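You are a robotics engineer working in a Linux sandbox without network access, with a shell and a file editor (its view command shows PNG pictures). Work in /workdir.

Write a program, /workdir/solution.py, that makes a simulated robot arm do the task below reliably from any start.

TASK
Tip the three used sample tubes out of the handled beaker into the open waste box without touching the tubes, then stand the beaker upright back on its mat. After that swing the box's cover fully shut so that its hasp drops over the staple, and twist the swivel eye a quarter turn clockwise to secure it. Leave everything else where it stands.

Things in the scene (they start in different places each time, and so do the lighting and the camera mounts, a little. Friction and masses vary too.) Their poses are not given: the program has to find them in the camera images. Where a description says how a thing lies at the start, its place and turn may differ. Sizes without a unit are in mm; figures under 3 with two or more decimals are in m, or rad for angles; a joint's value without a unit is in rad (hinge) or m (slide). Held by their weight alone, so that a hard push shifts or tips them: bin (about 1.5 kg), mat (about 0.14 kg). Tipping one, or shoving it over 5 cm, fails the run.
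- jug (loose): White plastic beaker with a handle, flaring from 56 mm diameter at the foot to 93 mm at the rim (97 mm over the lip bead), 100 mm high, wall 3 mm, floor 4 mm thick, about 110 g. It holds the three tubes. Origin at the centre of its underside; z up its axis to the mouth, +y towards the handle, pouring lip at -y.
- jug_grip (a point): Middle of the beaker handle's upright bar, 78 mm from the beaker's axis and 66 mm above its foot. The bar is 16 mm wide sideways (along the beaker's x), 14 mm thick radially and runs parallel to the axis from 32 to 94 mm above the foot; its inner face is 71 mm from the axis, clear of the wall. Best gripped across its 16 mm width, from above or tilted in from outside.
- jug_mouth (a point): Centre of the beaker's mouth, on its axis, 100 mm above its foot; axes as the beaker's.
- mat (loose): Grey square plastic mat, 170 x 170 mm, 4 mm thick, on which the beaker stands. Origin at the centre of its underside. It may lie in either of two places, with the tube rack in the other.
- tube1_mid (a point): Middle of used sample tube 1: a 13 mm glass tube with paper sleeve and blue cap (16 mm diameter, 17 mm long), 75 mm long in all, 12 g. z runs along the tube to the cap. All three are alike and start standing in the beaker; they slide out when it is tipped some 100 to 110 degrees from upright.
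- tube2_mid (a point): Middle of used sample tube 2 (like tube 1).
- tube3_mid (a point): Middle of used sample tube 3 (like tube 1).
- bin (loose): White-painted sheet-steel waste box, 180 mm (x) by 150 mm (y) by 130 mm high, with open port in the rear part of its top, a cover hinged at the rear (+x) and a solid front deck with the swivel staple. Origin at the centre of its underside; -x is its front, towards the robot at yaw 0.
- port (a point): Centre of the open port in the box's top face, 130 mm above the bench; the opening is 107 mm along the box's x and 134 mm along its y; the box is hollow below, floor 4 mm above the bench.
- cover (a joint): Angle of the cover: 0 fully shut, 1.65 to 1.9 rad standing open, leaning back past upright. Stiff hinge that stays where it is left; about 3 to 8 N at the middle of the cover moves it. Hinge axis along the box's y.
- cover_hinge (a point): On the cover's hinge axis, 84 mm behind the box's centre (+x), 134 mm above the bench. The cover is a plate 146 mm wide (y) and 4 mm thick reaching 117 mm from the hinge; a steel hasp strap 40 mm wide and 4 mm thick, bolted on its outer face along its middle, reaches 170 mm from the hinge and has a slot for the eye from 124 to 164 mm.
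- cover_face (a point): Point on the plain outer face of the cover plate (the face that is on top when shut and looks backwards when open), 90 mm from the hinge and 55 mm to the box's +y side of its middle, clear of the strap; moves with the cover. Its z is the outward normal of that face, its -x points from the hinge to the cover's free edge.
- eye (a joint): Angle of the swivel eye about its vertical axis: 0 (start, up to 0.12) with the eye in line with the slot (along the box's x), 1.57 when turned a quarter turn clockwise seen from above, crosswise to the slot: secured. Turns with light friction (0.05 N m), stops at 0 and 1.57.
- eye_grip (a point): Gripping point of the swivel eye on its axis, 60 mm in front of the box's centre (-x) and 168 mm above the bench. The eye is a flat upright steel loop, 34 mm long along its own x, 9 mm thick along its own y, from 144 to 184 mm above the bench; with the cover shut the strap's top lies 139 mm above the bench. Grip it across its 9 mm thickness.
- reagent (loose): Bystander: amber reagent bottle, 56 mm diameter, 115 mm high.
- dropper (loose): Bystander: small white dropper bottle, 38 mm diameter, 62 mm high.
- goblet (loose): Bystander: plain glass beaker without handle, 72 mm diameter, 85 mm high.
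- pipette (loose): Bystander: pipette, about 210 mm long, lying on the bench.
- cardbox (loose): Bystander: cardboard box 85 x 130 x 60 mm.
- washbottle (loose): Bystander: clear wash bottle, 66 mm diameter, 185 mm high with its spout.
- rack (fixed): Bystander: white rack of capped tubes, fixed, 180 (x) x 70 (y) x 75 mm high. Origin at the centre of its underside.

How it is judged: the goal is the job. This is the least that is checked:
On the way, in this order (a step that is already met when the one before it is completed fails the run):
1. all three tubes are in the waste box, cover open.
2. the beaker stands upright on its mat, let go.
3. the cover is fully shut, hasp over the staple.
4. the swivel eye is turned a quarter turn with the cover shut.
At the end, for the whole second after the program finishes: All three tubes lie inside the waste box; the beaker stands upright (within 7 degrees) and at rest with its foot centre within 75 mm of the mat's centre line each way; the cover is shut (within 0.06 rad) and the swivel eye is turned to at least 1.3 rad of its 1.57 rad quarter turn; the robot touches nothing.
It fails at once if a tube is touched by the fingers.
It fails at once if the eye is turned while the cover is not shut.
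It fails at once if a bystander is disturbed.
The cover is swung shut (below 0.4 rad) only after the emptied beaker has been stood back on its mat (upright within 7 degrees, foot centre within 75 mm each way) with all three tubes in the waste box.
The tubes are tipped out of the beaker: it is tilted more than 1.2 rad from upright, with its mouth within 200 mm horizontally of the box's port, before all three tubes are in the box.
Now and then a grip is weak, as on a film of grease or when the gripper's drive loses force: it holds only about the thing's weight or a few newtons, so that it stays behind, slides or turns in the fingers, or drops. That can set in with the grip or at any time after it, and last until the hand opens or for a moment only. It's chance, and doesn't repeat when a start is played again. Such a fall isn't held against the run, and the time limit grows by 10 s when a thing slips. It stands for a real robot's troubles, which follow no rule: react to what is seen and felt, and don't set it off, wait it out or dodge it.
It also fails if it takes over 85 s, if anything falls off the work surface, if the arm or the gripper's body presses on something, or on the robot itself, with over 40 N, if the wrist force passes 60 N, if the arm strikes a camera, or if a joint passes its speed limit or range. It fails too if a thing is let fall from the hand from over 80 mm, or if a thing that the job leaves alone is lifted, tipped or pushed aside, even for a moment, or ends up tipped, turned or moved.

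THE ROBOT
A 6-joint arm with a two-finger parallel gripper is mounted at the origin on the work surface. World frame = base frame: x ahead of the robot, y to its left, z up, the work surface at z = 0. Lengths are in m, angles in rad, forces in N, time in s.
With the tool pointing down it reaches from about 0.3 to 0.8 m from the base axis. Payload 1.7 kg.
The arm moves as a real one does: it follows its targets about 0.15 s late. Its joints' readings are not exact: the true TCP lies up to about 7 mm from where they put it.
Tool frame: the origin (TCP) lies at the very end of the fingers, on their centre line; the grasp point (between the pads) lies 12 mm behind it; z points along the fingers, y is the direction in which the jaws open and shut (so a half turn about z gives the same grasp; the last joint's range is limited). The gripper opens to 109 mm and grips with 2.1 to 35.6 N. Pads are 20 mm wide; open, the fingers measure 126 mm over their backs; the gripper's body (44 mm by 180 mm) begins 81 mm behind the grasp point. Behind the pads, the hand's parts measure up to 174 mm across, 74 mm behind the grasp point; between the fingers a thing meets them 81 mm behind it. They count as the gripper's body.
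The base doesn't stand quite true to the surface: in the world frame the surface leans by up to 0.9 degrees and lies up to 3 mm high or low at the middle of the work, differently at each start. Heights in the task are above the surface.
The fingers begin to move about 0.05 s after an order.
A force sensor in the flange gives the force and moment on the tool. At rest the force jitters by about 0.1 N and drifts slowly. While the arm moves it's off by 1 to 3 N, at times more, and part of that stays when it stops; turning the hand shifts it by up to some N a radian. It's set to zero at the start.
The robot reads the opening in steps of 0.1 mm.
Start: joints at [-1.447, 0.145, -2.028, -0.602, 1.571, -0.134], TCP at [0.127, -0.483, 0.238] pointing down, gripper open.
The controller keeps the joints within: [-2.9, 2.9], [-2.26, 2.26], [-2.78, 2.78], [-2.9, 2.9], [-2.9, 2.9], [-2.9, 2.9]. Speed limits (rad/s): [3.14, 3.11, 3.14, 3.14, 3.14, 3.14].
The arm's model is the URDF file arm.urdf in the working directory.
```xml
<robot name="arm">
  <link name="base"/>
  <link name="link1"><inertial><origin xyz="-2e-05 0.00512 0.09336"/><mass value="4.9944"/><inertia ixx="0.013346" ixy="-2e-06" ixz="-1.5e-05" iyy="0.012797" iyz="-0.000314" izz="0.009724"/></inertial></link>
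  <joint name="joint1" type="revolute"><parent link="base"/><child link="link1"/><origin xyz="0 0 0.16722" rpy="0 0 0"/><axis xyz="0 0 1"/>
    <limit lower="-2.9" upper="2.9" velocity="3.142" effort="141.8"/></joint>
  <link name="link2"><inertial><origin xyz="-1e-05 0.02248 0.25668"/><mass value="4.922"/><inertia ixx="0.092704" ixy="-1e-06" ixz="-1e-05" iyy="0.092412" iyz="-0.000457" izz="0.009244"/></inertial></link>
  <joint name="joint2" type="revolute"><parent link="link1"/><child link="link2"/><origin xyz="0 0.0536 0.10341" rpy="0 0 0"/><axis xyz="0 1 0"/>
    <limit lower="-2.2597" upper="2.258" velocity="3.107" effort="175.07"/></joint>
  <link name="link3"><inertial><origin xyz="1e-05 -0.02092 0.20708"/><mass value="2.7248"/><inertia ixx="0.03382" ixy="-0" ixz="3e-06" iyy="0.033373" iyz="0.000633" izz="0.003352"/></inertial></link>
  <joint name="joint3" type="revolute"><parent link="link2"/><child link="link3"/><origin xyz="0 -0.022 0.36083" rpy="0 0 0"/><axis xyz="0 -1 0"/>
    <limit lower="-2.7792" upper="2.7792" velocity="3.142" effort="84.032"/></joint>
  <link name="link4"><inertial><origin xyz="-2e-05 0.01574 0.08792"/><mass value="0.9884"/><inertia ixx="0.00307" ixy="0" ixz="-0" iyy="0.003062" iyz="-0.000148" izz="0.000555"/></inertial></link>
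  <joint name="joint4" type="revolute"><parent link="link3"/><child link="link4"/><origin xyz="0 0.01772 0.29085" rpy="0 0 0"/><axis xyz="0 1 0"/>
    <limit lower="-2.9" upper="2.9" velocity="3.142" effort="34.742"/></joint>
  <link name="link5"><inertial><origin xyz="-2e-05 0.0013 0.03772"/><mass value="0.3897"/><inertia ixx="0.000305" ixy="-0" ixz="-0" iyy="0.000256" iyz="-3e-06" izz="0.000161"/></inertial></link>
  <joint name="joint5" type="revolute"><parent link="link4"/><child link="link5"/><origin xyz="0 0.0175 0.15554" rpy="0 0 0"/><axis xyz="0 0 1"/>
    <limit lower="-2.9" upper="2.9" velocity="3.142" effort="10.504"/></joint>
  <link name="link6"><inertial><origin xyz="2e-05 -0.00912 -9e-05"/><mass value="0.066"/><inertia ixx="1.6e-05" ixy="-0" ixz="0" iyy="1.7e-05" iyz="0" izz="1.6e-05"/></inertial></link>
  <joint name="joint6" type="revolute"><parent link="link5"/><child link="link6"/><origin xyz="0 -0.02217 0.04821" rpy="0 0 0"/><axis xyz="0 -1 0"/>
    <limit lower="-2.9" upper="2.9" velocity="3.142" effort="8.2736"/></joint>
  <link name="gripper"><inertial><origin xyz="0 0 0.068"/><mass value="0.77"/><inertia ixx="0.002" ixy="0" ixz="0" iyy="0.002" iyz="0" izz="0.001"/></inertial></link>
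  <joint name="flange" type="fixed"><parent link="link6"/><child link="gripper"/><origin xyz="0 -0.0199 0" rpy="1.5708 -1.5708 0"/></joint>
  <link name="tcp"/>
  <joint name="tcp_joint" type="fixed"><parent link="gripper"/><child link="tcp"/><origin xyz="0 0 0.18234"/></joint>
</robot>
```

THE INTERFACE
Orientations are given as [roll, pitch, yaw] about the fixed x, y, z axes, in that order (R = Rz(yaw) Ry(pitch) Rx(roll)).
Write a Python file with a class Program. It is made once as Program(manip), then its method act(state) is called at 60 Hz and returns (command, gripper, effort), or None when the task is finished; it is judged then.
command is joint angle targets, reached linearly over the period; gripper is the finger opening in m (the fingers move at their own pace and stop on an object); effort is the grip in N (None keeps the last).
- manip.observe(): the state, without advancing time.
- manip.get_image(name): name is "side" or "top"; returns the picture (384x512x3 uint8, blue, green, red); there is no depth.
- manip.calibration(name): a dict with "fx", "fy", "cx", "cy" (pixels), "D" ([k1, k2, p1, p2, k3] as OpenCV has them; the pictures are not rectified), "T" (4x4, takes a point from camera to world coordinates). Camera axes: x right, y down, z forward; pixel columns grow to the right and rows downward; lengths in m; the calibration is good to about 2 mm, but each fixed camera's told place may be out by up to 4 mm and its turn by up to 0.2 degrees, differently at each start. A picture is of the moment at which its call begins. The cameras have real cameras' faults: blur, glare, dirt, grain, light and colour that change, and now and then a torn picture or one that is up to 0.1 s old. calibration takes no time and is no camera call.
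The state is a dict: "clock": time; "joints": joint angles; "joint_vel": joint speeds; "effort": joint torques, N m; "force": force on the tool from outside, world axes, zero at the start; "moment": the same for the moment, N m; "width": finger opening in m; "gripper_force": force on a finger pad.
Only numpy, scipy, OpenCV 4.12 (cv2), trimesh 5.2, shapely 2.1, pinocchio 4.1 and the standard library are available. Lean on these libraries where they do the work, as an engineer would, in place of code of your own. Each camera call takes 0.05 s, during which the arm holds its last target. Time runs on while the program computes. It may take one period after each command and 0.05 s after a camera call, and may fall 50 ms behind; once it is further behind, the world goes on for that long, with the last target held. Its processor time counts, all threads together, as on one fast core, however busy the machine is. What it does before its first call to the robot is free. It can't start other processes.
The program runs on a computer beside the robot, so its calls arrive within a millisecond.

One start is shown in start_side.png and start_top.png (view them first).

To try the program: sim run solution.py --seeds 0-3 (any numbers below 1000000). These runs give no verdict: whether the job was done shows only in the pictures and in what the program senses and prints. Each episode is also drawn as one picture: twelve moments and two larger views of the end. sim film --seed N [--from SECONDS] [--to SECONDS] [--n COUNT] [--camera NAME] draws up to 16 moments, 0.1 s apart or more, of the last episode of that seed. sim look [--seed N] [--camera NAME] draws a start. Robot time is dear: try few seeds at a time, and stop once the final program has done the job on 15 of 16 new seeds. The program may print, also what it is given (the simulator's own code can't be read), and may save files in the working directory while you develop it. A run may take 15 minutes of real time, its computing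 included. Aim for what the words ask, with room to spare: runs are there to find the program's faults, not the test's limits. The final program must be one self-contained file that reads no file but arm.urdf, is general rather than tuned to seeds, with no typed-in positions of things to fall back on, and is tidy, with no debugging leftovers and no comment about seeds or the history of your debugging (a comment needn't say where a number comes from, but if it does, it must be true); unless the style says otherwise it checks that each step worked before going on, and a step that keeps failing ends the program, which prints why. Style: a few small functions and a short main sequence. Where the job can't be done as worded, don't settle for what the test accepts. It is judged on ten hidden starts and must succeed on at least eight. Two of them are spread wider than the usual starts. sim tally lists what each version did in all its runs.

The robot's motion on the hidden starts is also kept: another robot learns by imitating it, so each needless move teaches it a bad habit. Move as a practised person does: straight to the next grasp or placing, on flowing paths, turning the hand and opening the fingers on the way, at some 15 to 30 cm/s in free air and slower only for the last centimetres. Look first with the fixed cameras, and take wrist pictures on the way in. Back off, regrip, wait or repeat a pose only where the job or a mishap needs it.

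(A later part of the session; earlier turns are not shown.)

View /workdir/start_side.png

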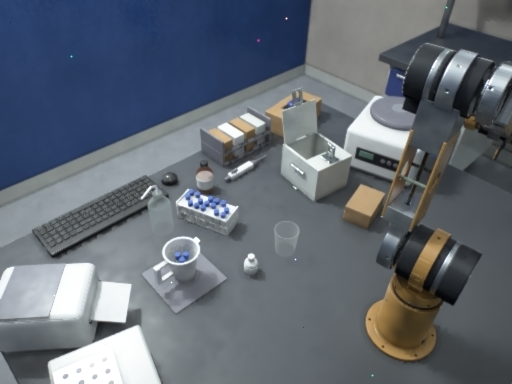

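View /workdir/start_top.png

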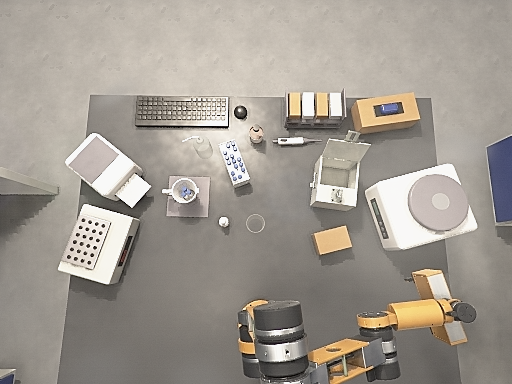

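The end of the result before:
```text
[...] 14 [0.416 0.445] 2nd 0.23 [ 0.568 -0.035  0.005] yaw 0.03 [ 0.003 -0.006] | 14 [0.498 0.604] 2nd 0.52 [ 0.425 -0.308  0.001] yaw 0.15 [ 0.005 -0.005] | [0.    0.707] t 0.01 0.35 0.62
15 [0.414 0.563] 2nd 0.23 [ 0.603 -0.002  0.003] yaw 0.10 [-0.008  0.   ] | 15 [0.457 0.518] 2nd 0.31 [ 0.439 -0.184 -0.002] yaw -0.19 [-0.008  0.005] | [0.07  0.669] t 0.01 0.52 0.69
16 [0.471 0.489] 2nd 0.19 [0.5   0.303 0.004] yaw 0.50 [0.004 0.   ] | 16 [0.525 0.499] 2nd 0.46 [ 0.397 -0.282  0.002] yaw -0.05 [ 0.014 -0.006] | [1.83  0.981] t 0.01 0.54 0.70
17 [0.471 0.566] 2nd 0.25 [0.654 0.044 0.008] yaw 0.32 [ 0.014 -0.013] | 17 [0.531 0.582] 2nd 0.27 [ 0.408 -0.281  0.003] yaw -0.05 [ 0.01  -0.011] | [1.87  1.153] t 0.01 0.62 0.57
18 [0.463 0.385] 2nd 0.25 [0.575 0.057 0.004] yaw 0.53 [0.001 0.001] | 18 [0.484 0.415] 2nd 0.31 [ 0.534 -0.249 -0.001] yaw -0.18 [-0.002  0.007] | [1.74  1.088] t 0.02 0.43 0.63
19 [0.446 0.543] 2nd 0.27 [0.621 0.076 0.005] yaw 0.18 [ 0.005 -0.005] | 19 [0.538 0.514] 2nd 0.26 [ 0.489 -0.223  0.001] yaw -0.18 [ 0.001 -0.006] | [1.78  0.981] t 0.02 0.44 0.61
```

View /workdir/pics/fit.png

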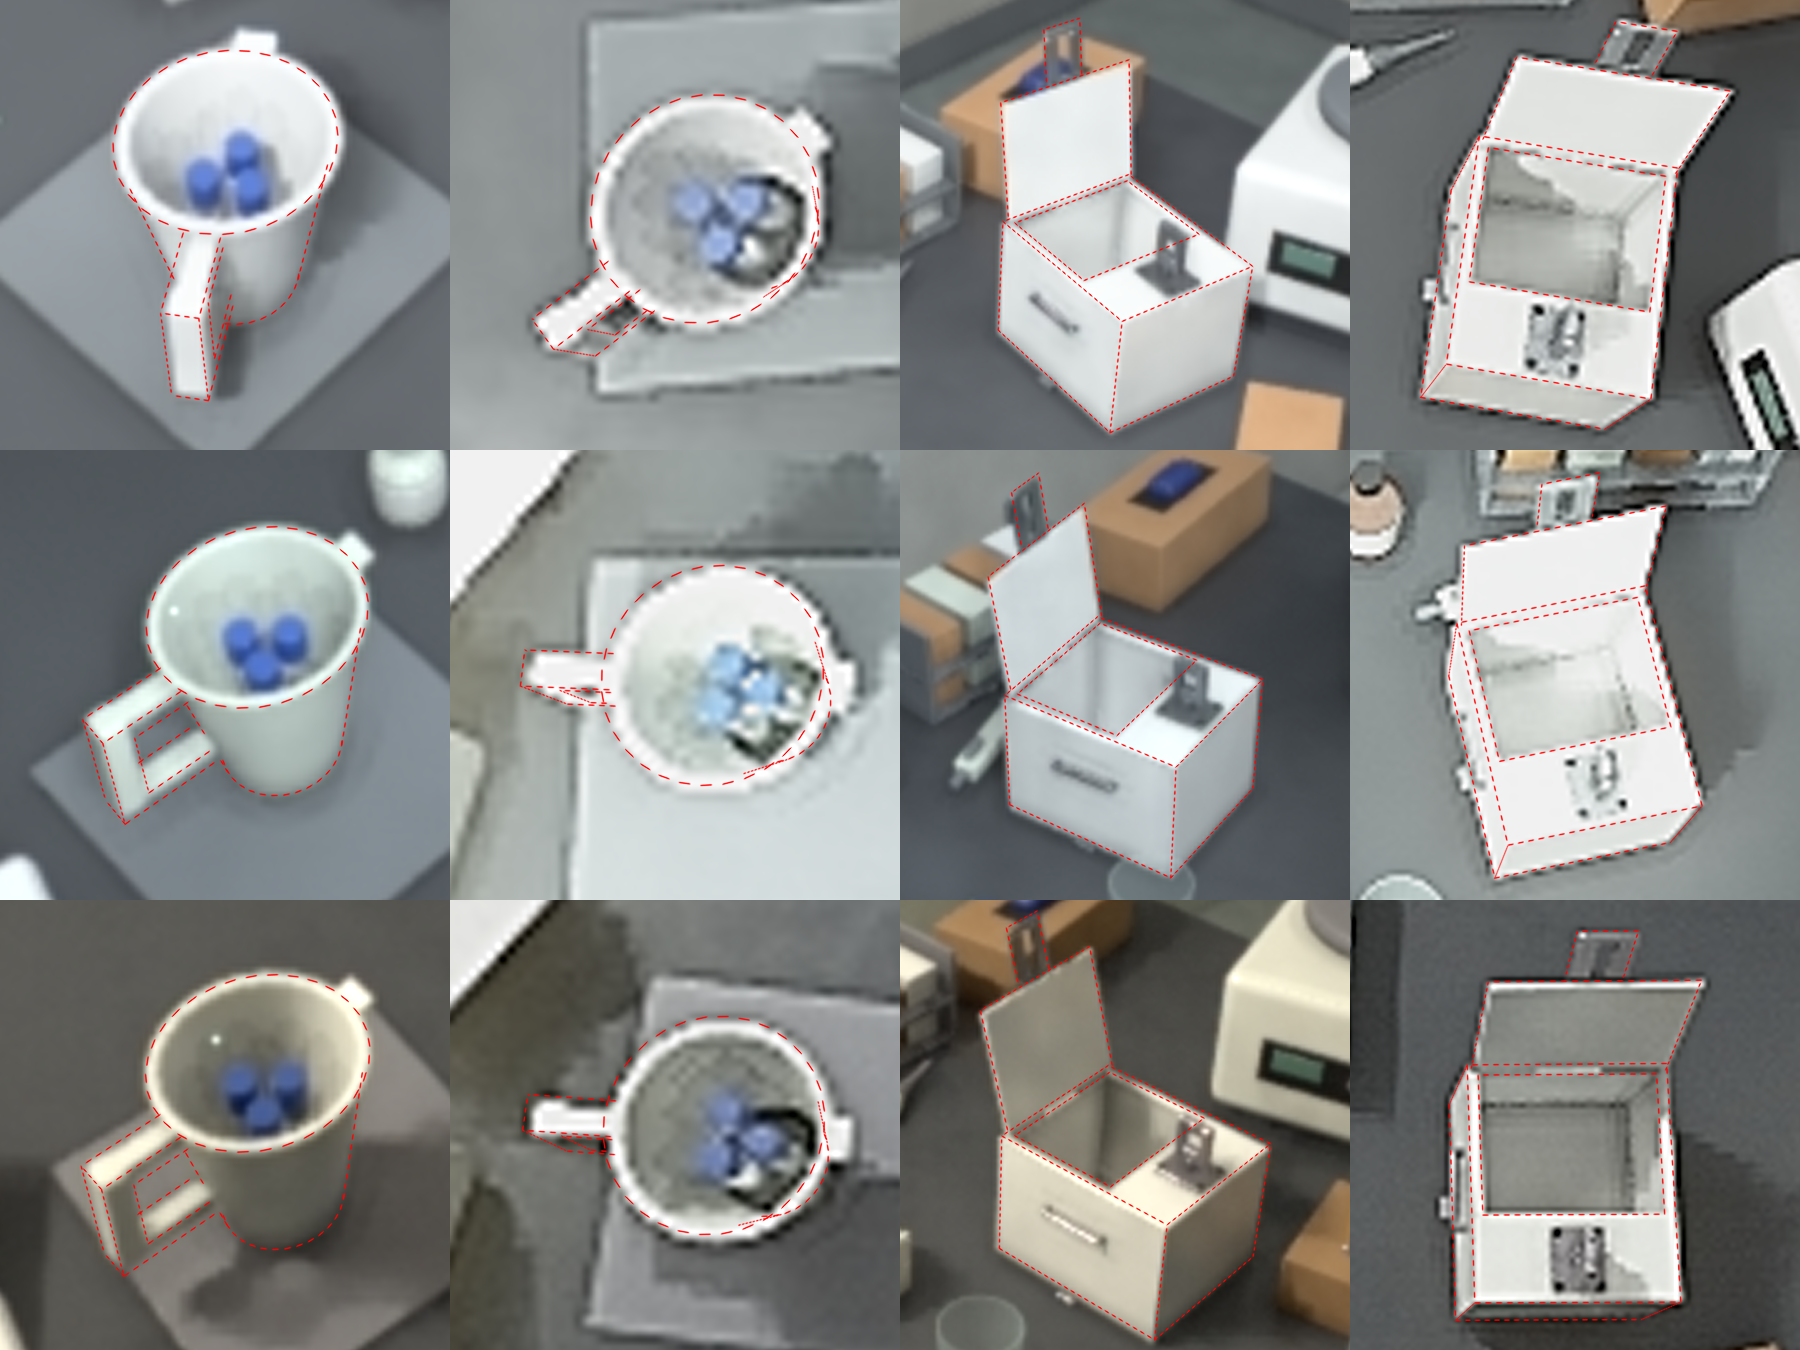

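```bash
cd /workdir; cat > dev/rect.py <<'E'
import sys,pickle; sys.path.insert(0,'dev')
from tv import *
m=M(pickle.load(open('data/s2.pkl','rb')));V=[View(m,n,5) for n in ('side','top')]
cv2.imwrite('pics/z.png',np.hstack([cv2.resize(v.image,None,fx=2,fy=2,interpolation=cv2.INTER_CUBIC) for v in V]))
E
python3 dev/rect.py
cat > dev/kin.py <<'E'
import sys; sys.path.insert(0,'dev')
from vis import *
import pinocchio as pin
np.set_printoptions(precision=2,suppress=True,linewidth=200)
A=pin.buildModelFromUrdf('arm.urdf'); D=A.createData(); F=A.getFrameId('tcp')
def fk(q): pin.framesForwardKinematics(A,D,q); return D.oMf[F].homogeneous
def ik(T,q):
    for _ in range(100):
        e=pin.log6(np.linalg.inv(fk(q))@T).vector
        if e@e<1e-9: return q
        J=pin.computeFrameJacobian(A,D,q,F); q=q+np.clip(J.T@np.linalg.solve(J@J.T+1e-4*np.eye(6),e),-.2,.2)
    return q*np.nan
def grip(a): return pose((0,.078,.066),-a*X)@pose(turn=np.pi*(X+Y)/2**.5)@pose(.012*Z)
q0=np.array([-1.447, 0.145, -2.028, -0.602, 1.571, -0.134]); print(fk(q0)); q0[0]=0
if __name__=='__main__':
  for fl in (0,):
   for a in (.6,.8,.95):
    G=grip(a)@pose(turn=fl*np.pi*Z)
    for x,y,w in [(.35,.3,.64),(.408,.361,-.08),(.6,.34,.59),(.6,.365,-.2),(.654,.04,.8),(.654,.04,-.2),(.585,-.03,.8)]:
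        print('pick',a,x,y,w,ik(pose((x,y,.004),w*Z)@G,q0),ik(pose((x,y,.12),w*Z)@G,q0)[2])
    for x,y,w in [(.54,-.285,-.2),(.577,-.148,.16),(.41,-.3,.2),(.57,-.3,.2),(.47,-.115,-.2),(.4,-.115,.2)]:
      print('pour',a,x,y,w,*[ik(pose((x,y,0),w*Z)@pose((.022,.025,.15),o*Z)@pose(turn=2.1*X)@pose((0,.0485,-.1))@G,q0) for o in (0,-.25,-.5)])
E
python3 dev/kin.py
```

View /workdir/pics/z.png

```text
[[ 0.25 -0.97  0.    0.13]
 [-0.97 -0.25  0.   -0.48]
 [-0.   -0.   -1.    0.24]
 [ 0.    0.    0.    1.  ]]
pick 0.6 0.35 0.3 0.64 [ 0.97  0.63 -2.17 -1.    1.01 -1.17] -2.0671441278541214
pick 0.6 0.408 0.361 -0.08 [ 0.83  0.87 -1.29 -0.09  1.22 -0.57] -1.1330698654758269
pick 0.6 0.6 0.34 0.59 [ 0.7   0.97 -1.42 -0.74  0.98 -1.43] -1.3622187559456687
pick 0.6 0.6 0.365 -0.2 [nan nan nan nan nan nan] nan
pick 0.6 0.654 0.04 0.8 [ 0.21  1.02 -1.99 -1.79  1.08 -2.25] -2.0337443184478237
pick 0.6 0.654 0.04 -0.2 [ 0.23  0.97 -1.23 -0.35  1.03 -1.06] -1.1236104081536602
pick 0.6 0.585 -0.03 0.8 [ 0.09  1.05 -2.26 -2.16  1.13 -2.37] -2.3305611220744744
pour 0.6 0.54 -0.285 -0.2 [nan nan nan nan nan nan] [nan nan nan nan nan nan] [-0.95  0.81 -0.88  1.18  2.88 -2.87]
pour 0.6 0.577 -0.148 0.16 [nan nan nan nan nan nan] [nan nan nan nan nan nan] [-0.71  0.93 -0.63  1.39  2.77 -2.96]
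pour 0.6 0.41 -0.3 0.2 [nan nan nan nan nan nan] [nan nan nan nan nan nan] [-1.07  1.   -0.47  1.57  2.37 -3.07]
pour 0.6 0.57 -0.3 0.2 [nan nan nan nan nan nan] [nan nan nan nan nan nan] [nan nan nan nan nan nan]
pour 0.6 0.47 -0.115 -0.2 [-0.76  0.73 -0.99  1.28  2.57 -3.03] [-0.82  0.53 -1.36  1.06  2.77 -2.96] [-0.85  0.27 -1.82  0.61  2.98 -2.7 ]
pour 0.6 0.4 -0.115 0.2 [-0.73  0.8  -0.87  1.38  2.21 -3.09] [-0.82  0.64 -1.16  1.24  2.37 -3.07] [-0.89  0.48 -1.43  1.1   2.54 -3.04]
pick 0.8 0.35 0.3 0.64 [ 1.03  0.65 -2.08 -0.78  0.85 -1.04] -1.9789612637200076
pick 0.8 0.408 0.361 -0.08 [ 0.85  1.   -0.99  0.27  1.13 -0.48] -0.8036773671702201
pick 0.8 0.6 0.34 0.59 [ 0.75  1.01 -1.37 -0.65  0.78 -1.34] -1.3252868559063506
pick 0.8 0.6 0.365 -0.2 [nan nan nan nan nan nan] nan
pick 0.8 0.654 0.04 0.8 [ 0.26  1.16 -1.94 -2.01  0.91 -2.28] -2.043684489793374
pick 0.8 0.654 0.04 -0.2 [ 0.27  1.04 -1.07 -0.1   0.88 -0.94] -0.9472632494616453
pick 0.8 0.585 -0.03 0.8 [ 0.15  1.23 -2.18 -2.4   0.96 -2.4 ] -2.3293083968307835
pour 0.8 0.54 -0.285 -0.2 [nan nan nan nan nan nan] [-0.9   0.82 -0.79  0.97  2.62 -2.64] [-0.94  0.53 -1.45  0.29  2.78 -2.3 ]
pour 0.8 0.577 -0.148 0.16 [nan nan nan nan nan nan] [-0.66  0.93 -0.54  1.19  2.52 -2.74] [-0.7   0.62 -1.21  0.65  2.7  -2.52]
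pour 0.8 0.41 -0.3 0.2 [nan nan nan nan nan nan] [-0.99  1.   -0.37  1.44  2.18 -2.95] [-1.06  0.74 -0.88  1.14  2.34 -2.87]
pour 0.8 0.57 -0.3 0.2 [nan nan nan nan nan nan] [nan nan nan nan nan nan] [nan nan nan nan nan nan]
pour 0.8 0.47 -0.115 -0.2 [-0.75  0.51 -1.31  0.83  2.53 -2.73] [-0.8   0.3  -1.72  0.45  2.7  -2.51] [-0.83  0.13 -2.23 -0.34  2.84 -2.04]
pour 0.8 0.4 -0.115 0.2 [-0.72  0.61 -1.11  1.09  2.19 -2.94] [-0.81  0.45 -1.38  0.93  2.35 -2.87] [-0.88  0.28 -1.65  0.74  2.51 -2.76]
pick 0.95 0.35 0.3 0.64 [ 1.07  0.67 -1.99 -0.56  0.74 -0.91] -1.8903231815681236
pick 0.95 0.408 0.361 -0.08 [ 0.87  1.14 -0.7   0.59  1.08 -0.39] -0.4126859174498995
pick 0.95 0.6 0.34 0.59 [ 0.78  1.04 -1.32 -0.54  0.65 -1.25] -1.2831352703260264
pick 0.95 0.6 0.365 -0.2 [nan nan nan nan nan nan] nan
pick 0.95 0.654 0.04 0.8 [ 0.3   1.29 -1.85 -2.16  0.78 -2.33] -2.0064668206979523
pick 0.95 0.654 0.04 -0.2 [ 0.3   1.11 -0.89  0.15  0.77 -0.82] -0.7530142105634238
pick 0.95 0.585 -0.03 0.8 [ 0.19  1.37 -2.08 -2.55  0.84 -2.45] -2.2760186159214713
pour 0.95 0.54 -0.285 -0.2 [-0.85  1.02 -0.33  1.16  2.39 -2.65] [-0.89  0.67 -1.06  0.59  2.54 -2.43] [-0.92  0.48 -1.59 -0.05  2.67 -2.07]
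pour 0.95 0.577 -0.148 0.16 [nan nan nan nan nan nan] [-0.64  0.75 -0.88  0.81  2.46 -2.56] [-0.68  0.51 -1.41  0.29  2.61 -2.29]
pour 0.95 0.41 -0.3 0.2 [-0.91  1.08 -0.13  1.47  1.99 -2.94] [-0.98  0.79 -0.73  1.12  2.15 -2.85] [-1.05  0.6  -1.1   0.87  2.3  -2.73]
pour 0.95 0.57 -0.3 0.2 [nan nan nan nan nan nan] [nan nan nan nan nan nan] [-0.85  0.93 -0.54  0.97  2.46 -2.55]
pour 0.95 0.47 -0.115 -0.2 [-0.74  0.39 -1.49  0.54  2.47 -2.54] [-0.78  0.21 -1.87  0.13  2.61 -2.27] [-0.81  0.12 -2.29 -0.61  2.71 -1.83]
pour 0.95 0.4 -0.115 0.2 [-0.71  0.48 -1.27  0.88  2.16 -2.83] [-0.79  0.33 -1.52  0.71  2.31 -2.72] [-0.86  0.16 -1.79  0.49  2.45 -2.57]
[ WARN:0@1.362] global loadsave.cpp:1063 imwrite_ Unsupported depth image for selected encoder is fallbacked to CV_8U.
```

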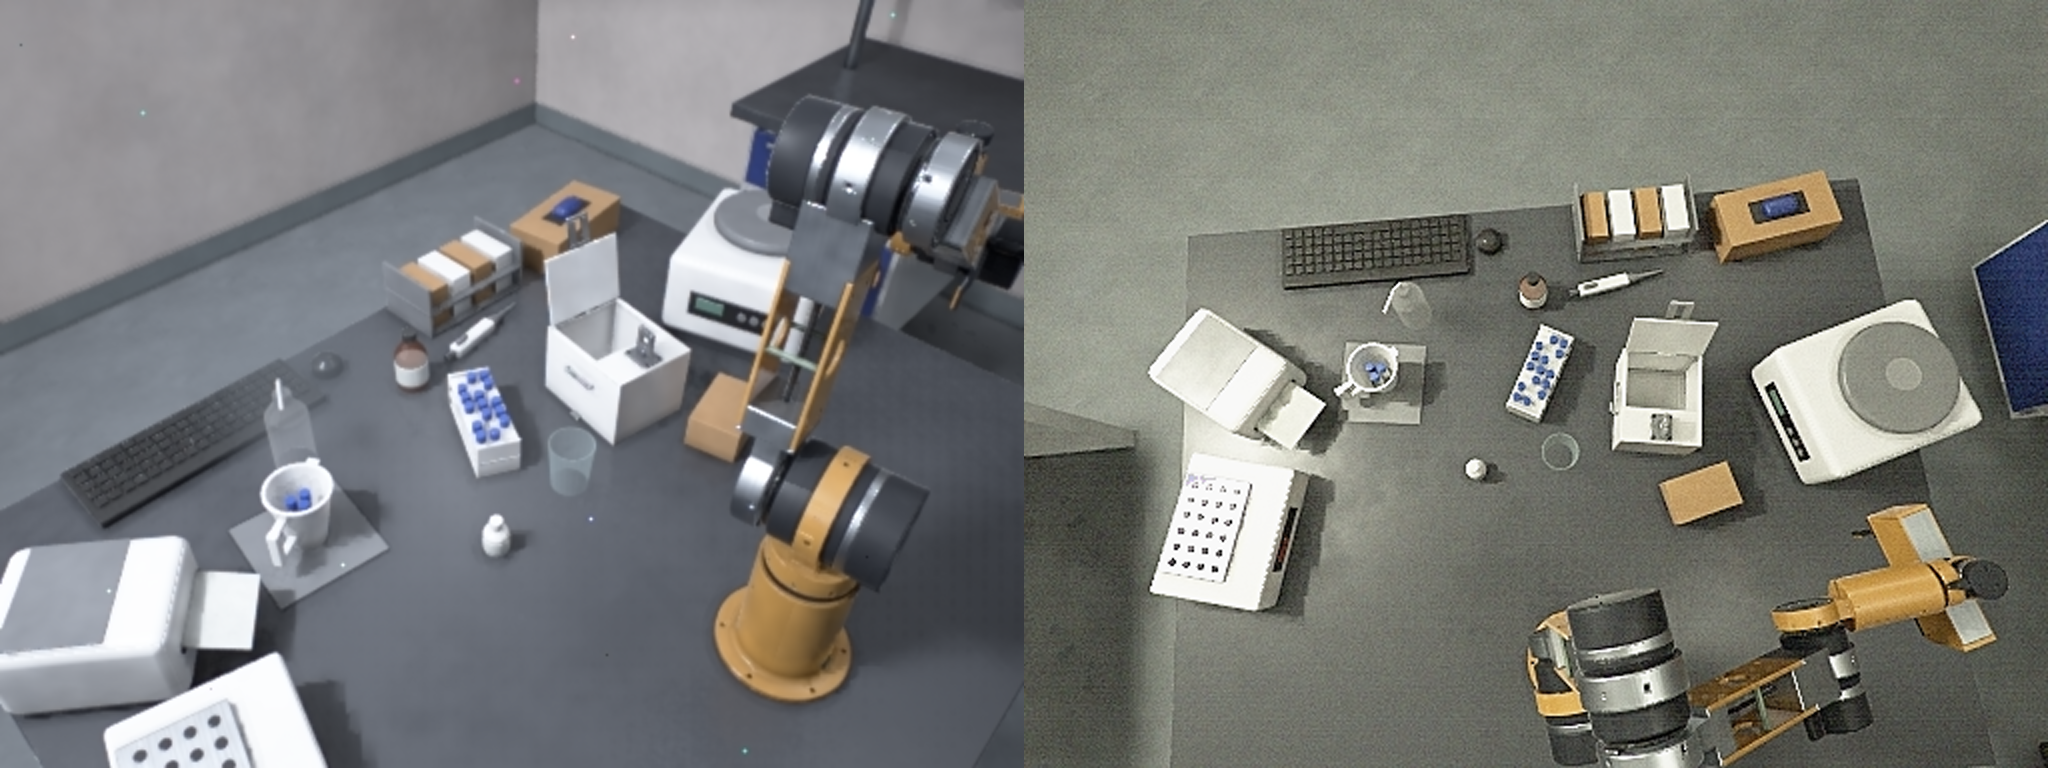

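```bash
cd /workdir; cat > dev/k2.py <<'E'
import sys,pickle; sys.path.insert(0,'dev')
from kin import *
d=pickle.load(open('data/s2.pkl','rb'))
def tri(a,b):
    W=[];P=[]
    for n,p in(('side',a),('top',b)):
        c=d[n+'_cal'];r=np.array([(p[0]/2-c['cx'])/c['fx'],(p[1]/2-c['cy'])/c['fy'],1]);r[:2]/=1+c['D'][0]*(r[:2]@r[:2]);r=c['T'][:3,:3]@r;r/=np.linalg.norm(r);W.append(np.eye(3)-np.outer(r,r));P.append(c['T'][:3,3])
    x=np.linalg.solve(sum(W),sum(w@p for w,p in zip(W,P)));return x*1000,1000*np.linalg.norm(W[0]@(x-P[0]))
print('tray',tri((260,574),(1326,406)),'printer',tri((185,540),(1280,358)),tri((125,541),(1255,343)),'centrif',tri((770,203),(1903,368)),tri((675,262),(1770,355)),'wash',tri((279,381),(1400,285)),'block',tri((280,657),(1290,467)))
def j4z(q): fk(q); return D.oMi[4].translation[2]
al=np.arange(.2,1.01,.1)
for x,y in [(.35,.3),(.4,.37),(.6,.37),(.64,.40),(.6,.23),(.66,.04),(.52,-.04),(.52,.18)]:
  for w in (-.35,-.1,.3,.6,.9):
    s=''
    for a in al:
        q=ik(pose((x,y,.004),w*Z)@grip(a),q0); s+=' ----' if np.isnan(q[0]) or q[2]>-.4 else ' %.2f'%j4z(q)
    print(x,y,w,s)
for x,y,w in [(.54,-.285,-.2),(.577,-.148,.2),(.41,-.31,.2),(.58,-.31,.2),(.62,-.33,.3),(.4,-.115,-.2),(.58,-.115,-.2)]:
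  for a in (.3,.5,.6,.7,.8,.9):
    s=''
    for h in (-.15,np.pi):
     s+=' |'
     for f in np.array((-.3,0,.2,.4,.6,.8))*(1 if h<1 else -1):
      q=q0.copy(); q[5]=-1.5 if h<1 else 1.5
      for th in (1,1.4,1.7,1.9,2.05):
        q=ik(pose((x,y,0),w*Z)@pose((.022,.025*np.cos(h),.15),h*Z)@pose(turn=th*X)@pose((0,.0485,-.1),f*Z)@grip(a),q)
      s+='  ----------' if np.isnan(q[0]) or q[2]>-.35 else ' %5.2f/%5.2f'%(q[4],j4z(q))
    print(x,y,w,a,s)
E
python3 dev/k2.py
```

```text
[[ 0.25 -0.97  0.    0.13]
 [-0.97 -0.25  0.   -0.48]
 [-0.   -0.   -1.    0.24]
 [ 0.    0.    0.    1.  ]]
tray (array([ -48.66,  557.48, 1358.52]), np.float64(372.6331395598633)) printer (array([ -57.7,  545.5, 1345.3]), np.float64(371.4629267967651)) (array([ -63.71,  538.1 , 1344.08]), np.float64(371.2869752198138)) centrif (array([173.65, -65.31, 902.35]), np.float64(314.639211802495)) (array([ 109.8 ,  240.59, 1049.42]), np.float64(336.57214598659357)) wash (array([ -17.94,  531.73, 1269.03]), np.float64(358.28546137281876)) block (array([ -46.32,  553.92, 1392.92]), np.float64(377.6305857102442))
0.35 0.3 -0.35  0.31 0.33 0.34 0.35 0.35 0.36 0.36 0.36 0.35
0.35 0.3 -0.1  0.31 0.32 0.33 0.34 0.34 0.35 0.35 0.35 0.35
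0.35 0.3 0.3  0.30 0.30 0.31 0.32 0.32 0.32 0.33 0.33 0.33
0.35 0.3 0.6  0.29 0.29 0.29 0.29 0.29 0.30 0.30 0.30 0.30
0.35 0.3 0.9  0.28 0.27 0.27 0.26 0.26 0.25 0.25 0.25 0.25
0.4 0.37 -0.35  0.31 0.33 0.34 0.35 0.35 0.36 0.36 ---- ----
0.4 0.37 -0.1  0.31 0.32 0.33 0.34 0.34 0.35 0.35 0.35 0.35
0.4 0.37 0.3  0.30 0.31 0.31 0.32 0.32 0.32 0.33 0.33 0.33
0.4 0.37 0.6  0.29 0.29 0.29 0.29 0.29 0.29 0.30 0.30 0.30
0.4 0.37 0.9  0.28 0.27 0.27 0.26 0.26 0.25 0.25 0.24 0.24
0.6 0.37 -0.35  0.31 0.32 ---- ---- ---- ---- ---- ---- ----
0.6 0.37 -0.1  0.30 0.31 0.32 0.33 ---- ---- ---- ---- ----
0.6 0.37 0.3  0.29 0.29 0.30 0.30 0.30 0.30 0.30 0.30 ----
0.6 0.37 0.6  0.28 0.28 0.27 0.27 0.26 0.26 0.26 0.25 0.25
0.6 0.37 0.9  0.27 0.26 0.25 0.24 0.22 0.21 0.19 0.18 0.16
0.64 0.4 -0.35  ---- ---- ---- ---- ---- ---- ---- ---- ----
0.64 0.4 -0.1  0.30 ---- ---- ---- ---- ---- ---- ---- ----
0.64 0.4 0.3  0.29 0.29 0.30 0.30 0.30 ---- ---- ---- ----
0.64 0.4 0.6  0.28 0.28 0.27 0.27 0.26 0.26 0.25 0.25 0.25
0.64 0.4 0.9  0.27 0.26 0.25 0.23 0.22 0.21 0.19 0.18 0.16
0.6 0.23 -0.35  0.31 0.32 0.32 0.33 0.34 0.34 ---- ---- ----
0.6 0.23 -0.1  0.30 0.31 0.31 0.32 0.32 0.32 0.33 0.33 ----
0.6 0.23 0.3  0.28 0.28 0.28 0.28 0.28 0.28 0.28 0.28 0.28
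0.6 0.23 0.6  0.27 0.27 0.26 0.25 0.24 0.23 0.22 0.21 0.21
0.6 0.23 0.9  0.26 0.25 0.23 0.22 0.20 0.18 0.16 0.14 0.11
0.66 0.04 -0.35  0.30 0.30 0.31 0.31 0.32 0.32 0.32 0.32 ----
0.66 0.04 -0.1  0.29 0.29 0.29 0.29 0.29 0.29 0.29 0.29 0.29
0.66 0.04 0.3  0.27 0.26 0.26 0.25 0.24 0.23 0.22 0.21 0.20
0.66 0.04 0.6  0.26 0.25 0.23 0.22 0.20 0.18 0.16 0.13 0.11
0.66 0.04 0.9  0.25 0.23 0.21 0.19 0.16 0.14 0.11 0.08 0.05
0.52 -0.04 -0.35  0.29 0.30 0.30 0.30 0.31 0.31 0.31 0.31 0.32
0.52 -0.04 -0.1  0.28 0.28 0.28 0.28 0.28 0.28 0.28 0.28 0.28
0.52 -0.04 0.3  0.27 0.26 0.25 0.24 0.23 0.22 0.21 0.19 0.18
0.52 -0.04 0.6  0.25 0.24 0.22 0.20 0.19 0.17 0.14 0.12 0.09
0.52 -0.04 0.9  0.24 0.22 0.20 0.18 0.15 0.13 0.10 0.07 0.04
0.52 0.18 -0.35  0.31 0.31 0.32 0.33 0.34 0.34 0.34 0.34 0.34
0.52 0.18 -0.1  0.30 0.30 0.31 0.32 0.32 0.32 0.33 0.33 0.33
0.52 0.18 0.3  0.28 0.28 0.28 0.28 0.28 0.28 0.28 0.28 0.28
0.52 0.18 0.6  0.27 0.26 0.26 0.25 0.24 0.23 0.23 0.22 0.21
0.52 0.18 0.9  0.26 0.25 0.23 0.22 0.20 0.18 0.16 0.14 0.12
0.54 -0.285 -0.2 0.3  |  ----------  ----------  ----------  ----------  ----------  ---------- | -0.20/ 0.19  ----------  ----------  ----------  ----------  ----------
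0.54 -0.285 -0.2 0.5  |  ----------  ----------  ----------  ----------  ----------  ---------- |  ----------  0.04/ 0.10  0.14/ 0.08  0.24/ 0.07  0.35/ 0.05  0.47/ 0.04
0.54 -0.285 -0.2 0.6  |  ----------  ----------  2.68/ 0.50  2.76/ 0.49  2.85/ 0.48  2.93/ 0.45 |  0.16/ 0.46  0.13/ 0.24  0.19/ 0.13  0.29/ 0.09  0.41/ 0.07  0.53/ 0.05
0.54 -0.285 -0.2 0.7  |  ----------  ----------  2.66/ 0.50  2.77/ 0.49  2.87/ 0.47  2.98/ 0.46 |  0.24/ 0.44  0.23/ 0.28  0.28/ 0.19  0.37/ 0.13  0.48/ 0.09  0.61/ 0.06
0.54 -0.285 -0.2 0.8  |  ----------  2.53/ 0.51  2.64/ 0.50  2.75/ 0.48  2.86/ 0.45  2.99/ 0.40 |  0.33/ 0.43  0.33/ 0.31  0.37/ 0.23  0.46/ 0.17  0.57/ 0.12  0.70/ 0.08
0.54 -0.285 -0.2 0.9  |  ----------  2.49/ 0.52  2.59/ 0.49  2.70/ 0.46  2.82/ 0.41  2.94/ 0.32 |  0.43/ 0.44  0.43/ 0.33  0.47/ 0.26  0.56/ 0.20  0.67/ 0.15  0.81/ 0.10
0.577 -0.148 0.2 0.3  |  ----------  ----------  ----------  ----------  ----------  ---------- |  ----------  ----------  ----------  ----------  0.49/ 0.04  0.57/ 0.02
0.577 -0.148 0.2 0.5  |  ----------  ----------  ----------  ----------  ----------  ---------- |  0.05/ 0.07  0.20/ 0.08  0.31/ 0.08  0.43/ 0.07  0.55/ 0.05  0.68/ 0.03
0.577 -0.148 0.2 0.6  |  ----------  ----------  ----------  2.61/ 0.49  2.69/ 0.48  2.76/ 0.45 |  0.10/ 0.25  0.23/ 0.13  0.35/ 0.11  0.48/ 0.09  0.61/ 0.07  0.75/ 0.05
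0.577 -0.148 0.2 0.7  |  ----------  ----------  2.53/ 0.51  2.62/ 0.50  2.72/ 0.49  2.81/ 0.47 |  0.19/ 0.32  0.30/ 0.19  0.41/ 0.15  0.54/ 0.12  0.69/ 0.09  0.84/ 0.06
0.577 -0.148 0.2 0.8  |  ----------  ----------  2.51/ 0.52  2.62/ 0.50  2.73/ 0.48  2.85/ 0.47 |  0.29/ 0.35  0.39/ 0.23  0.49/ 0.18  0.62/ 0.15  0.77/ 0.11  0.94/ 0.08
0.577 -0.148 0.2 0.9  |  ----------  2.38/ 0.53  2.48/ 0.52  2.60/ 0.50  2.73/ 0.47  2.86/ 0.44 |  0.39/ 0.37  0.48/ 0.27  0.58/ 0.22  0.71/ 0.18  0.87/ 0.14  1.04/ 0.10
0.41 -0.31 0.2 0.3  |  ----------  ----------  ----------  ----------  ----------  ---------- |  0.51/ 0.05  0.64/ 0.05  0.74/ 0.04  0.85/ 0.03  0.97/ 0.02  1.08/ 0.01
0.41 -0.31 0.2 0.5  |  ----------  ----------  ----------  ----------  ----------  2.31/ 0.44 |  0.40/ 0.07  0.61/ 0.08  0.76/ 0.08  0.93/ 0.07  1.10/ 0.05  1.27/ 0.03
0.41 -0.31 0.2 0.6  |  ----------  ----------  ----------  ----------  2.30/ 0.48  2.36/ 0.45 |  0.39/ 0.10  0.62/ 0.10  0.79/ 0.10  0.98/ 0.09  1.18/ 0.07  1.38/ 0.05
0.41 -0.31 0.2 0.7  |  ----------  ----------  ----------  2.26/ 0.51  2.34/ 0.49  2.40/ 0.47 |  0.40/ 0.14  0.65/ 0.13  0.84/ 0.12  1.05/ 0.11  1.27/ 0.09  1.49/ 0.06
0.41 -0.31 0.2 0.8  |  ----------  ----------  2.19/ 0.53  2.28/ 0.52  2.36/ 0.50  2.45/ 0.48 |  0.43/ 0.19  0.70/ 0.17  0.90/ 0.15  1.12/ 0.13  1.36/ 0.11  1.60/ 0.08
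0.41 -0.31 0.2 0.9  |  ----------  2.08/ 0.54  2.18/ 0.54  2.28/ 0.53  2.38/ 0.51  2.48/ 0.49 |  0.49/ 0.23  0.75/ 0.20  0.96/ 0.18  1.20/ 0.16  1.45/ 0.13  1.71/ 0.10
0.58 -0.31 0.2 0.3  |  ----------  ----------  ----------  ----------  ----------  ---------- |  ----------  ----------  ----------  0.69/ 0.04  0.78/ 0.03  0.88/ 0.01
0.58 -0.31 0.2 0.5  |  ----------  ----------  ----------  ----------  ----------  ---------- |  ----------  0.49/ 0.08  0.62/ 0.08  0.75/ 0.07  0.89/ 0.05  1.02/ 0.03
0.58 -0.31 0.2 0.6  |  ----------  ----------  ----------  ----------  ----------  ---------- |  0.30/ 0.10  0.50/ 0.11  0.65/ 0.10  0.80/ 0.09  0.95/ 0.07  1.11/ 0.05
0.58 -0.31 0.2 0.7  |  ----------  ----------  ----------  ----------  ----------  ---------- |  0.32/ 0.16  0.54/ 0.14  0.69/ 0.13  0.86/ 0.11  1.03/ 0.09  1.20/ 0.06
0.58 -0.31 0.2 0.8  |  ----------  ----------  ----------  ----------  ----------  2.68/ 0.48 |  0.37/ 0.21  0.59/ 0.18  0.75/ 0.16  0.93/ 0.14  1.11/ 0.11  1.30/ 0.08
0.58 -0.31 0.2 0.9  |  ----------  ----------  ----------  ----------  2.59/ 0.50  2.71/ 0.48 |  0.44/ 0.26  0.65/ 0.21  0.82/ 0.19  1.00/ 0.16  1.20/ 0.13  1.39/ 0.10
0.62 -0.33 0.3 0.3  |  ----------  ----------  ----------  ----------  ----------  ---------- |  ----------  ----------  ----------  ----------  0.92/ 0.02  1.01/ 0.01
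0.62 -0.33 0.3 0.5  |  ----------  ----------  ----------  ----------  ----------  ---------- |  ----------  0.61/ 0.08  0.75/ 0.08  0.89/ 0.07  1.03/ 0.05  1.16/ 0.03
0.62 -0.33 0.3 0.6  |  ----------  ----------  ----------  ----------  ----------  ---------- |  0.41/ 0.10  0.63/ 0.10  0.78/ 0.10  0.94/ 0.09  1.10/ 0.07  1.25/ 0.05
0.62 -0.33 0.3 0.7  |  ----------  ----------  ----------  ----------  ----------  ---------- |  0.42/ 0.14  0.65/ 0.13  0.82/ 0.13  0.99/ 0.11  1.17/ 0.09  1.34/ 0.06
0.62 -0.33 0.3 0.8  |  ----------  ----------  ----------  ----------  ----------  ---------- |  0.45/ 0.18  0.70/ 0.17  0.87/ 0.15  1.06/ 0.13  1.25/ 0.11  1.43/ 0.08
0.62 -0.33 0.3 0.9  |  ----------  ----------  ----------  ----------  ----------  ---------- |  ----------  0.75/ 0.20  0.93/ 0.18  1.13/ 0.16  1.33/ 0.13  1.53/ 0.10
0.4 -0.115 -0.2 0.3  |  2.54/ 0.43  2.58/ 0.43  2.60/ 0.43  2.63/ 0.42  2.65/ 0.40  2.66/ 0.37 |  0.36/ 0.41  0.30/ 0.40  0.27/ 0.39 -0.25/ 0.11 -0.25/ 0.14 -0.26/ 0.17
0.4 -0.115 -0.2 0.5  |  2.52/ 0.48  2.60/ 0.49  2.65/ 0.48  2.71/ 0.47  2.76/ 0.46  2.80/ 0.43 |  0.36/ 0.48  0.25/ 0.49  0.18/ 0.48 -0.09/ 0.07 -0.05/ 0.22  0.13/ 0.12
0.4 -0.115 -0.2 0.6  |  2.49/ 0.50  2.59/ 0.50  2.66/ 0.50  2.73/ 0.49  2.80/ 0.48  2.87/ 0.45 |  0.40/ 0.49  0.28/ 0.49  0.19/ 0.47  0.10/ 0.41  0.05/ 0.12  0.14/ 0.05
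0.4 -0.115 -0.2 0.7  |  2.46/ 0.51  2.57/ 0.51  2.65/ 0.50  2.73/ 0.49  2.83/ 0.48  2.92/ 0.47 |  0.44/ 0.50  0.33/ 0.47  0.25/ 0.43  0.18/ 0.33  0.15/ 0.16  0.22/ 0.07
0.4 -0.115 -0.2 0.8  |  2.42/ 0.52  2.54/ 0.51  2.62/ 0.50  2.72/ 0.48  2.83/ 0.46  2.94/ 0.44 |  0.50/ 0.50  0.39/ 0.46  0.32/ 0.40  0.27/ 0.31  0.26/ 0.19  0.32/ 0.10
0.4 -0.115 -0.2 0.9  |  2.37/ 0.53  2.49/ 0.51  2.59/ 0.50  2.69/ 0.47  2.80/ 0.43  ---------- |  0.57/ 0.50  0.47/ 0.45  0.41/ 0.39  0.37/ 0.30  0.37/ 0.20  0.43/ 0.12
0.58 -0.115 -0.2 0.3  |  ----------  ----------  ----------  ----------  3.42/ 0.10  3.42/ 0.13 |  ----------  ----------  ---------- -0.24/ 0.12 -0.24/ 0.16 -0.26/ 0.19
0.58 -0.115 -0.2 0.5  |  ----------  2.83/ 0.49  2.91/ 0.48  2.99/ 0.47  3.23/ 0.09  3.25/ 0.26 |  ----------  ----------  0.16/ 0.48 -0.07/ 0.07 -0.06/ 0.32  ----------
0.58 -0.115 -0.2 0.6  |  ----------  2.81/ 0.49  2.90/ 0.48  3.00/ 0.46  3.10/ 0.37  3.06/ 0.06 |  ----------  0.27/ 0.48  0.17/ 0.46  0.09/ 0.37  0.08/ 0.09  0.17/ 0.05
0.58 -0.115 -0.2 0.7  |  2.64/ 0.50  2.77/ 0.49  2.86/ 0.46  2.95/ 0.39  3.02/ 0.23  2.99/ 0.07 |  ----------  0.32/ 0.47  0.24/ 0.42  0.17/ 0.30  0.17/ 0.15  0.24/ 0.07
0.58 -0.115 -0.2 0.8  |  2.59/ 0.51  2.71/ 0.48  2.80/ 0.43  2.87/ 0.35  2.92/ 0.23  2.89/ 0.11 |  0.50/ 0.50  0.39/ 0.46  0.32/ 0.39  0.27/ 0.29  0.27/ 0.18  0.33/ 0.09
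0.58 -0.115 -0.2 0.9  |  2.52/ 0.51  2.64/ 0.47  2.72/ 0.42  2.78/ 0.34  2.81/ 0.23  2.79/ 0.13 |  0.57/ 0.50  0.47/ 0.45  0.41/ 0.39  0.37/ 0.30  0.38/ 0.20  0.44/ 0.12
```

```bash
cd /workdir; sed -i "s/('top',b))/('top',(b[0]-1024,b[1])))/" dev/k2.py; head -9 dev/k2.py > dev/k3.py; cat >> dev/k3.py <<'E'
def j4z(q): fk(q); return D.oMi[4].translation[2]
def ok(q): return not np.isnan(q[0]) and q[2]<-.35 and j4z(q)>.17 and 0<q[4]<2.8
rng=np.random.default_rng(0); res=[]
al=np.arange(.3,1.11,.1)
for i in range(150):
    j=rng.uniform((.35,.22),(.6,.37)) if i%2 else rng.uniform((.52,-.04),(.66,.18)); w=rng.uniform(-.25,.85)
    b=rng.uniform((.39,-.31,-.2),(.58,-.11,.2))
    amax=max([a for a in al if all(ok(ik(pose((*j,z),w*Z)@grip(a),q0)) for z in (0,.05))],default=0)
    q=np.array([-.8,.5,-1.3,.5,2.4,-2.4])
    amin=next((a for a in al if any(ok(ik(pose((b[0],b[1],0),b[2]*Z)@pose((.02,.028,.15),h*Z)@pose(turn=2.05*X)@pose((0,.0485,-.1),f*Z)@grip(a),q)) for h in (-.35,-.15,0,.15) for f in (0,.25,.5,.75))),9)
    res.append((amax,amin))
res=np.array(res).round(1); print(np.unique(res[:,0],return_counts=True),np.unique(res[:,1],return_counts=True),(res[:,0]<res[:,1]).mean())
E
python3 dev/k3.py
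```

```text
[[ 0.25 -0.97  0.    0.13]
 [-0.97 -0.25  0.   -0.48]
 [-0.   -0.   -1.    0.24]
 [ 0.    0.    0.    1.  ]]
tray (array([528.73, 439.93,  63.59]), np.float64(3.4800308838268403)) printer (array([609.5 , 498.77, 120.6 ]), np.float64(7.125110418626345)) (array([649.11, 550.41, 125.8 ]), np.float64(0.9153149528400873)) centrif (array([ 460.36, -622.44,  209.01]), np.float64(2.027990633111752)) (array([ 519.72, -423.17,  148.88]), np.float64(1.5048496051144225)) wash (array([724.07, 259.6 , 167.91]), np.float64(2.085449409930211)) block (array([404.53, 498.3 ,  81.01]), np.float64(5.352933497948105))
(array([0.4, 0.5, 0.6, 0.7, 0.8, 0.9, 1. , 1.1]), array([  1,   6,  12,  10,   6,   6,   9, 100])) (array([0.3, 0.4, 0.5, 0.6]), array([86, 23, 26, 15])) 0.013333333333333334
```

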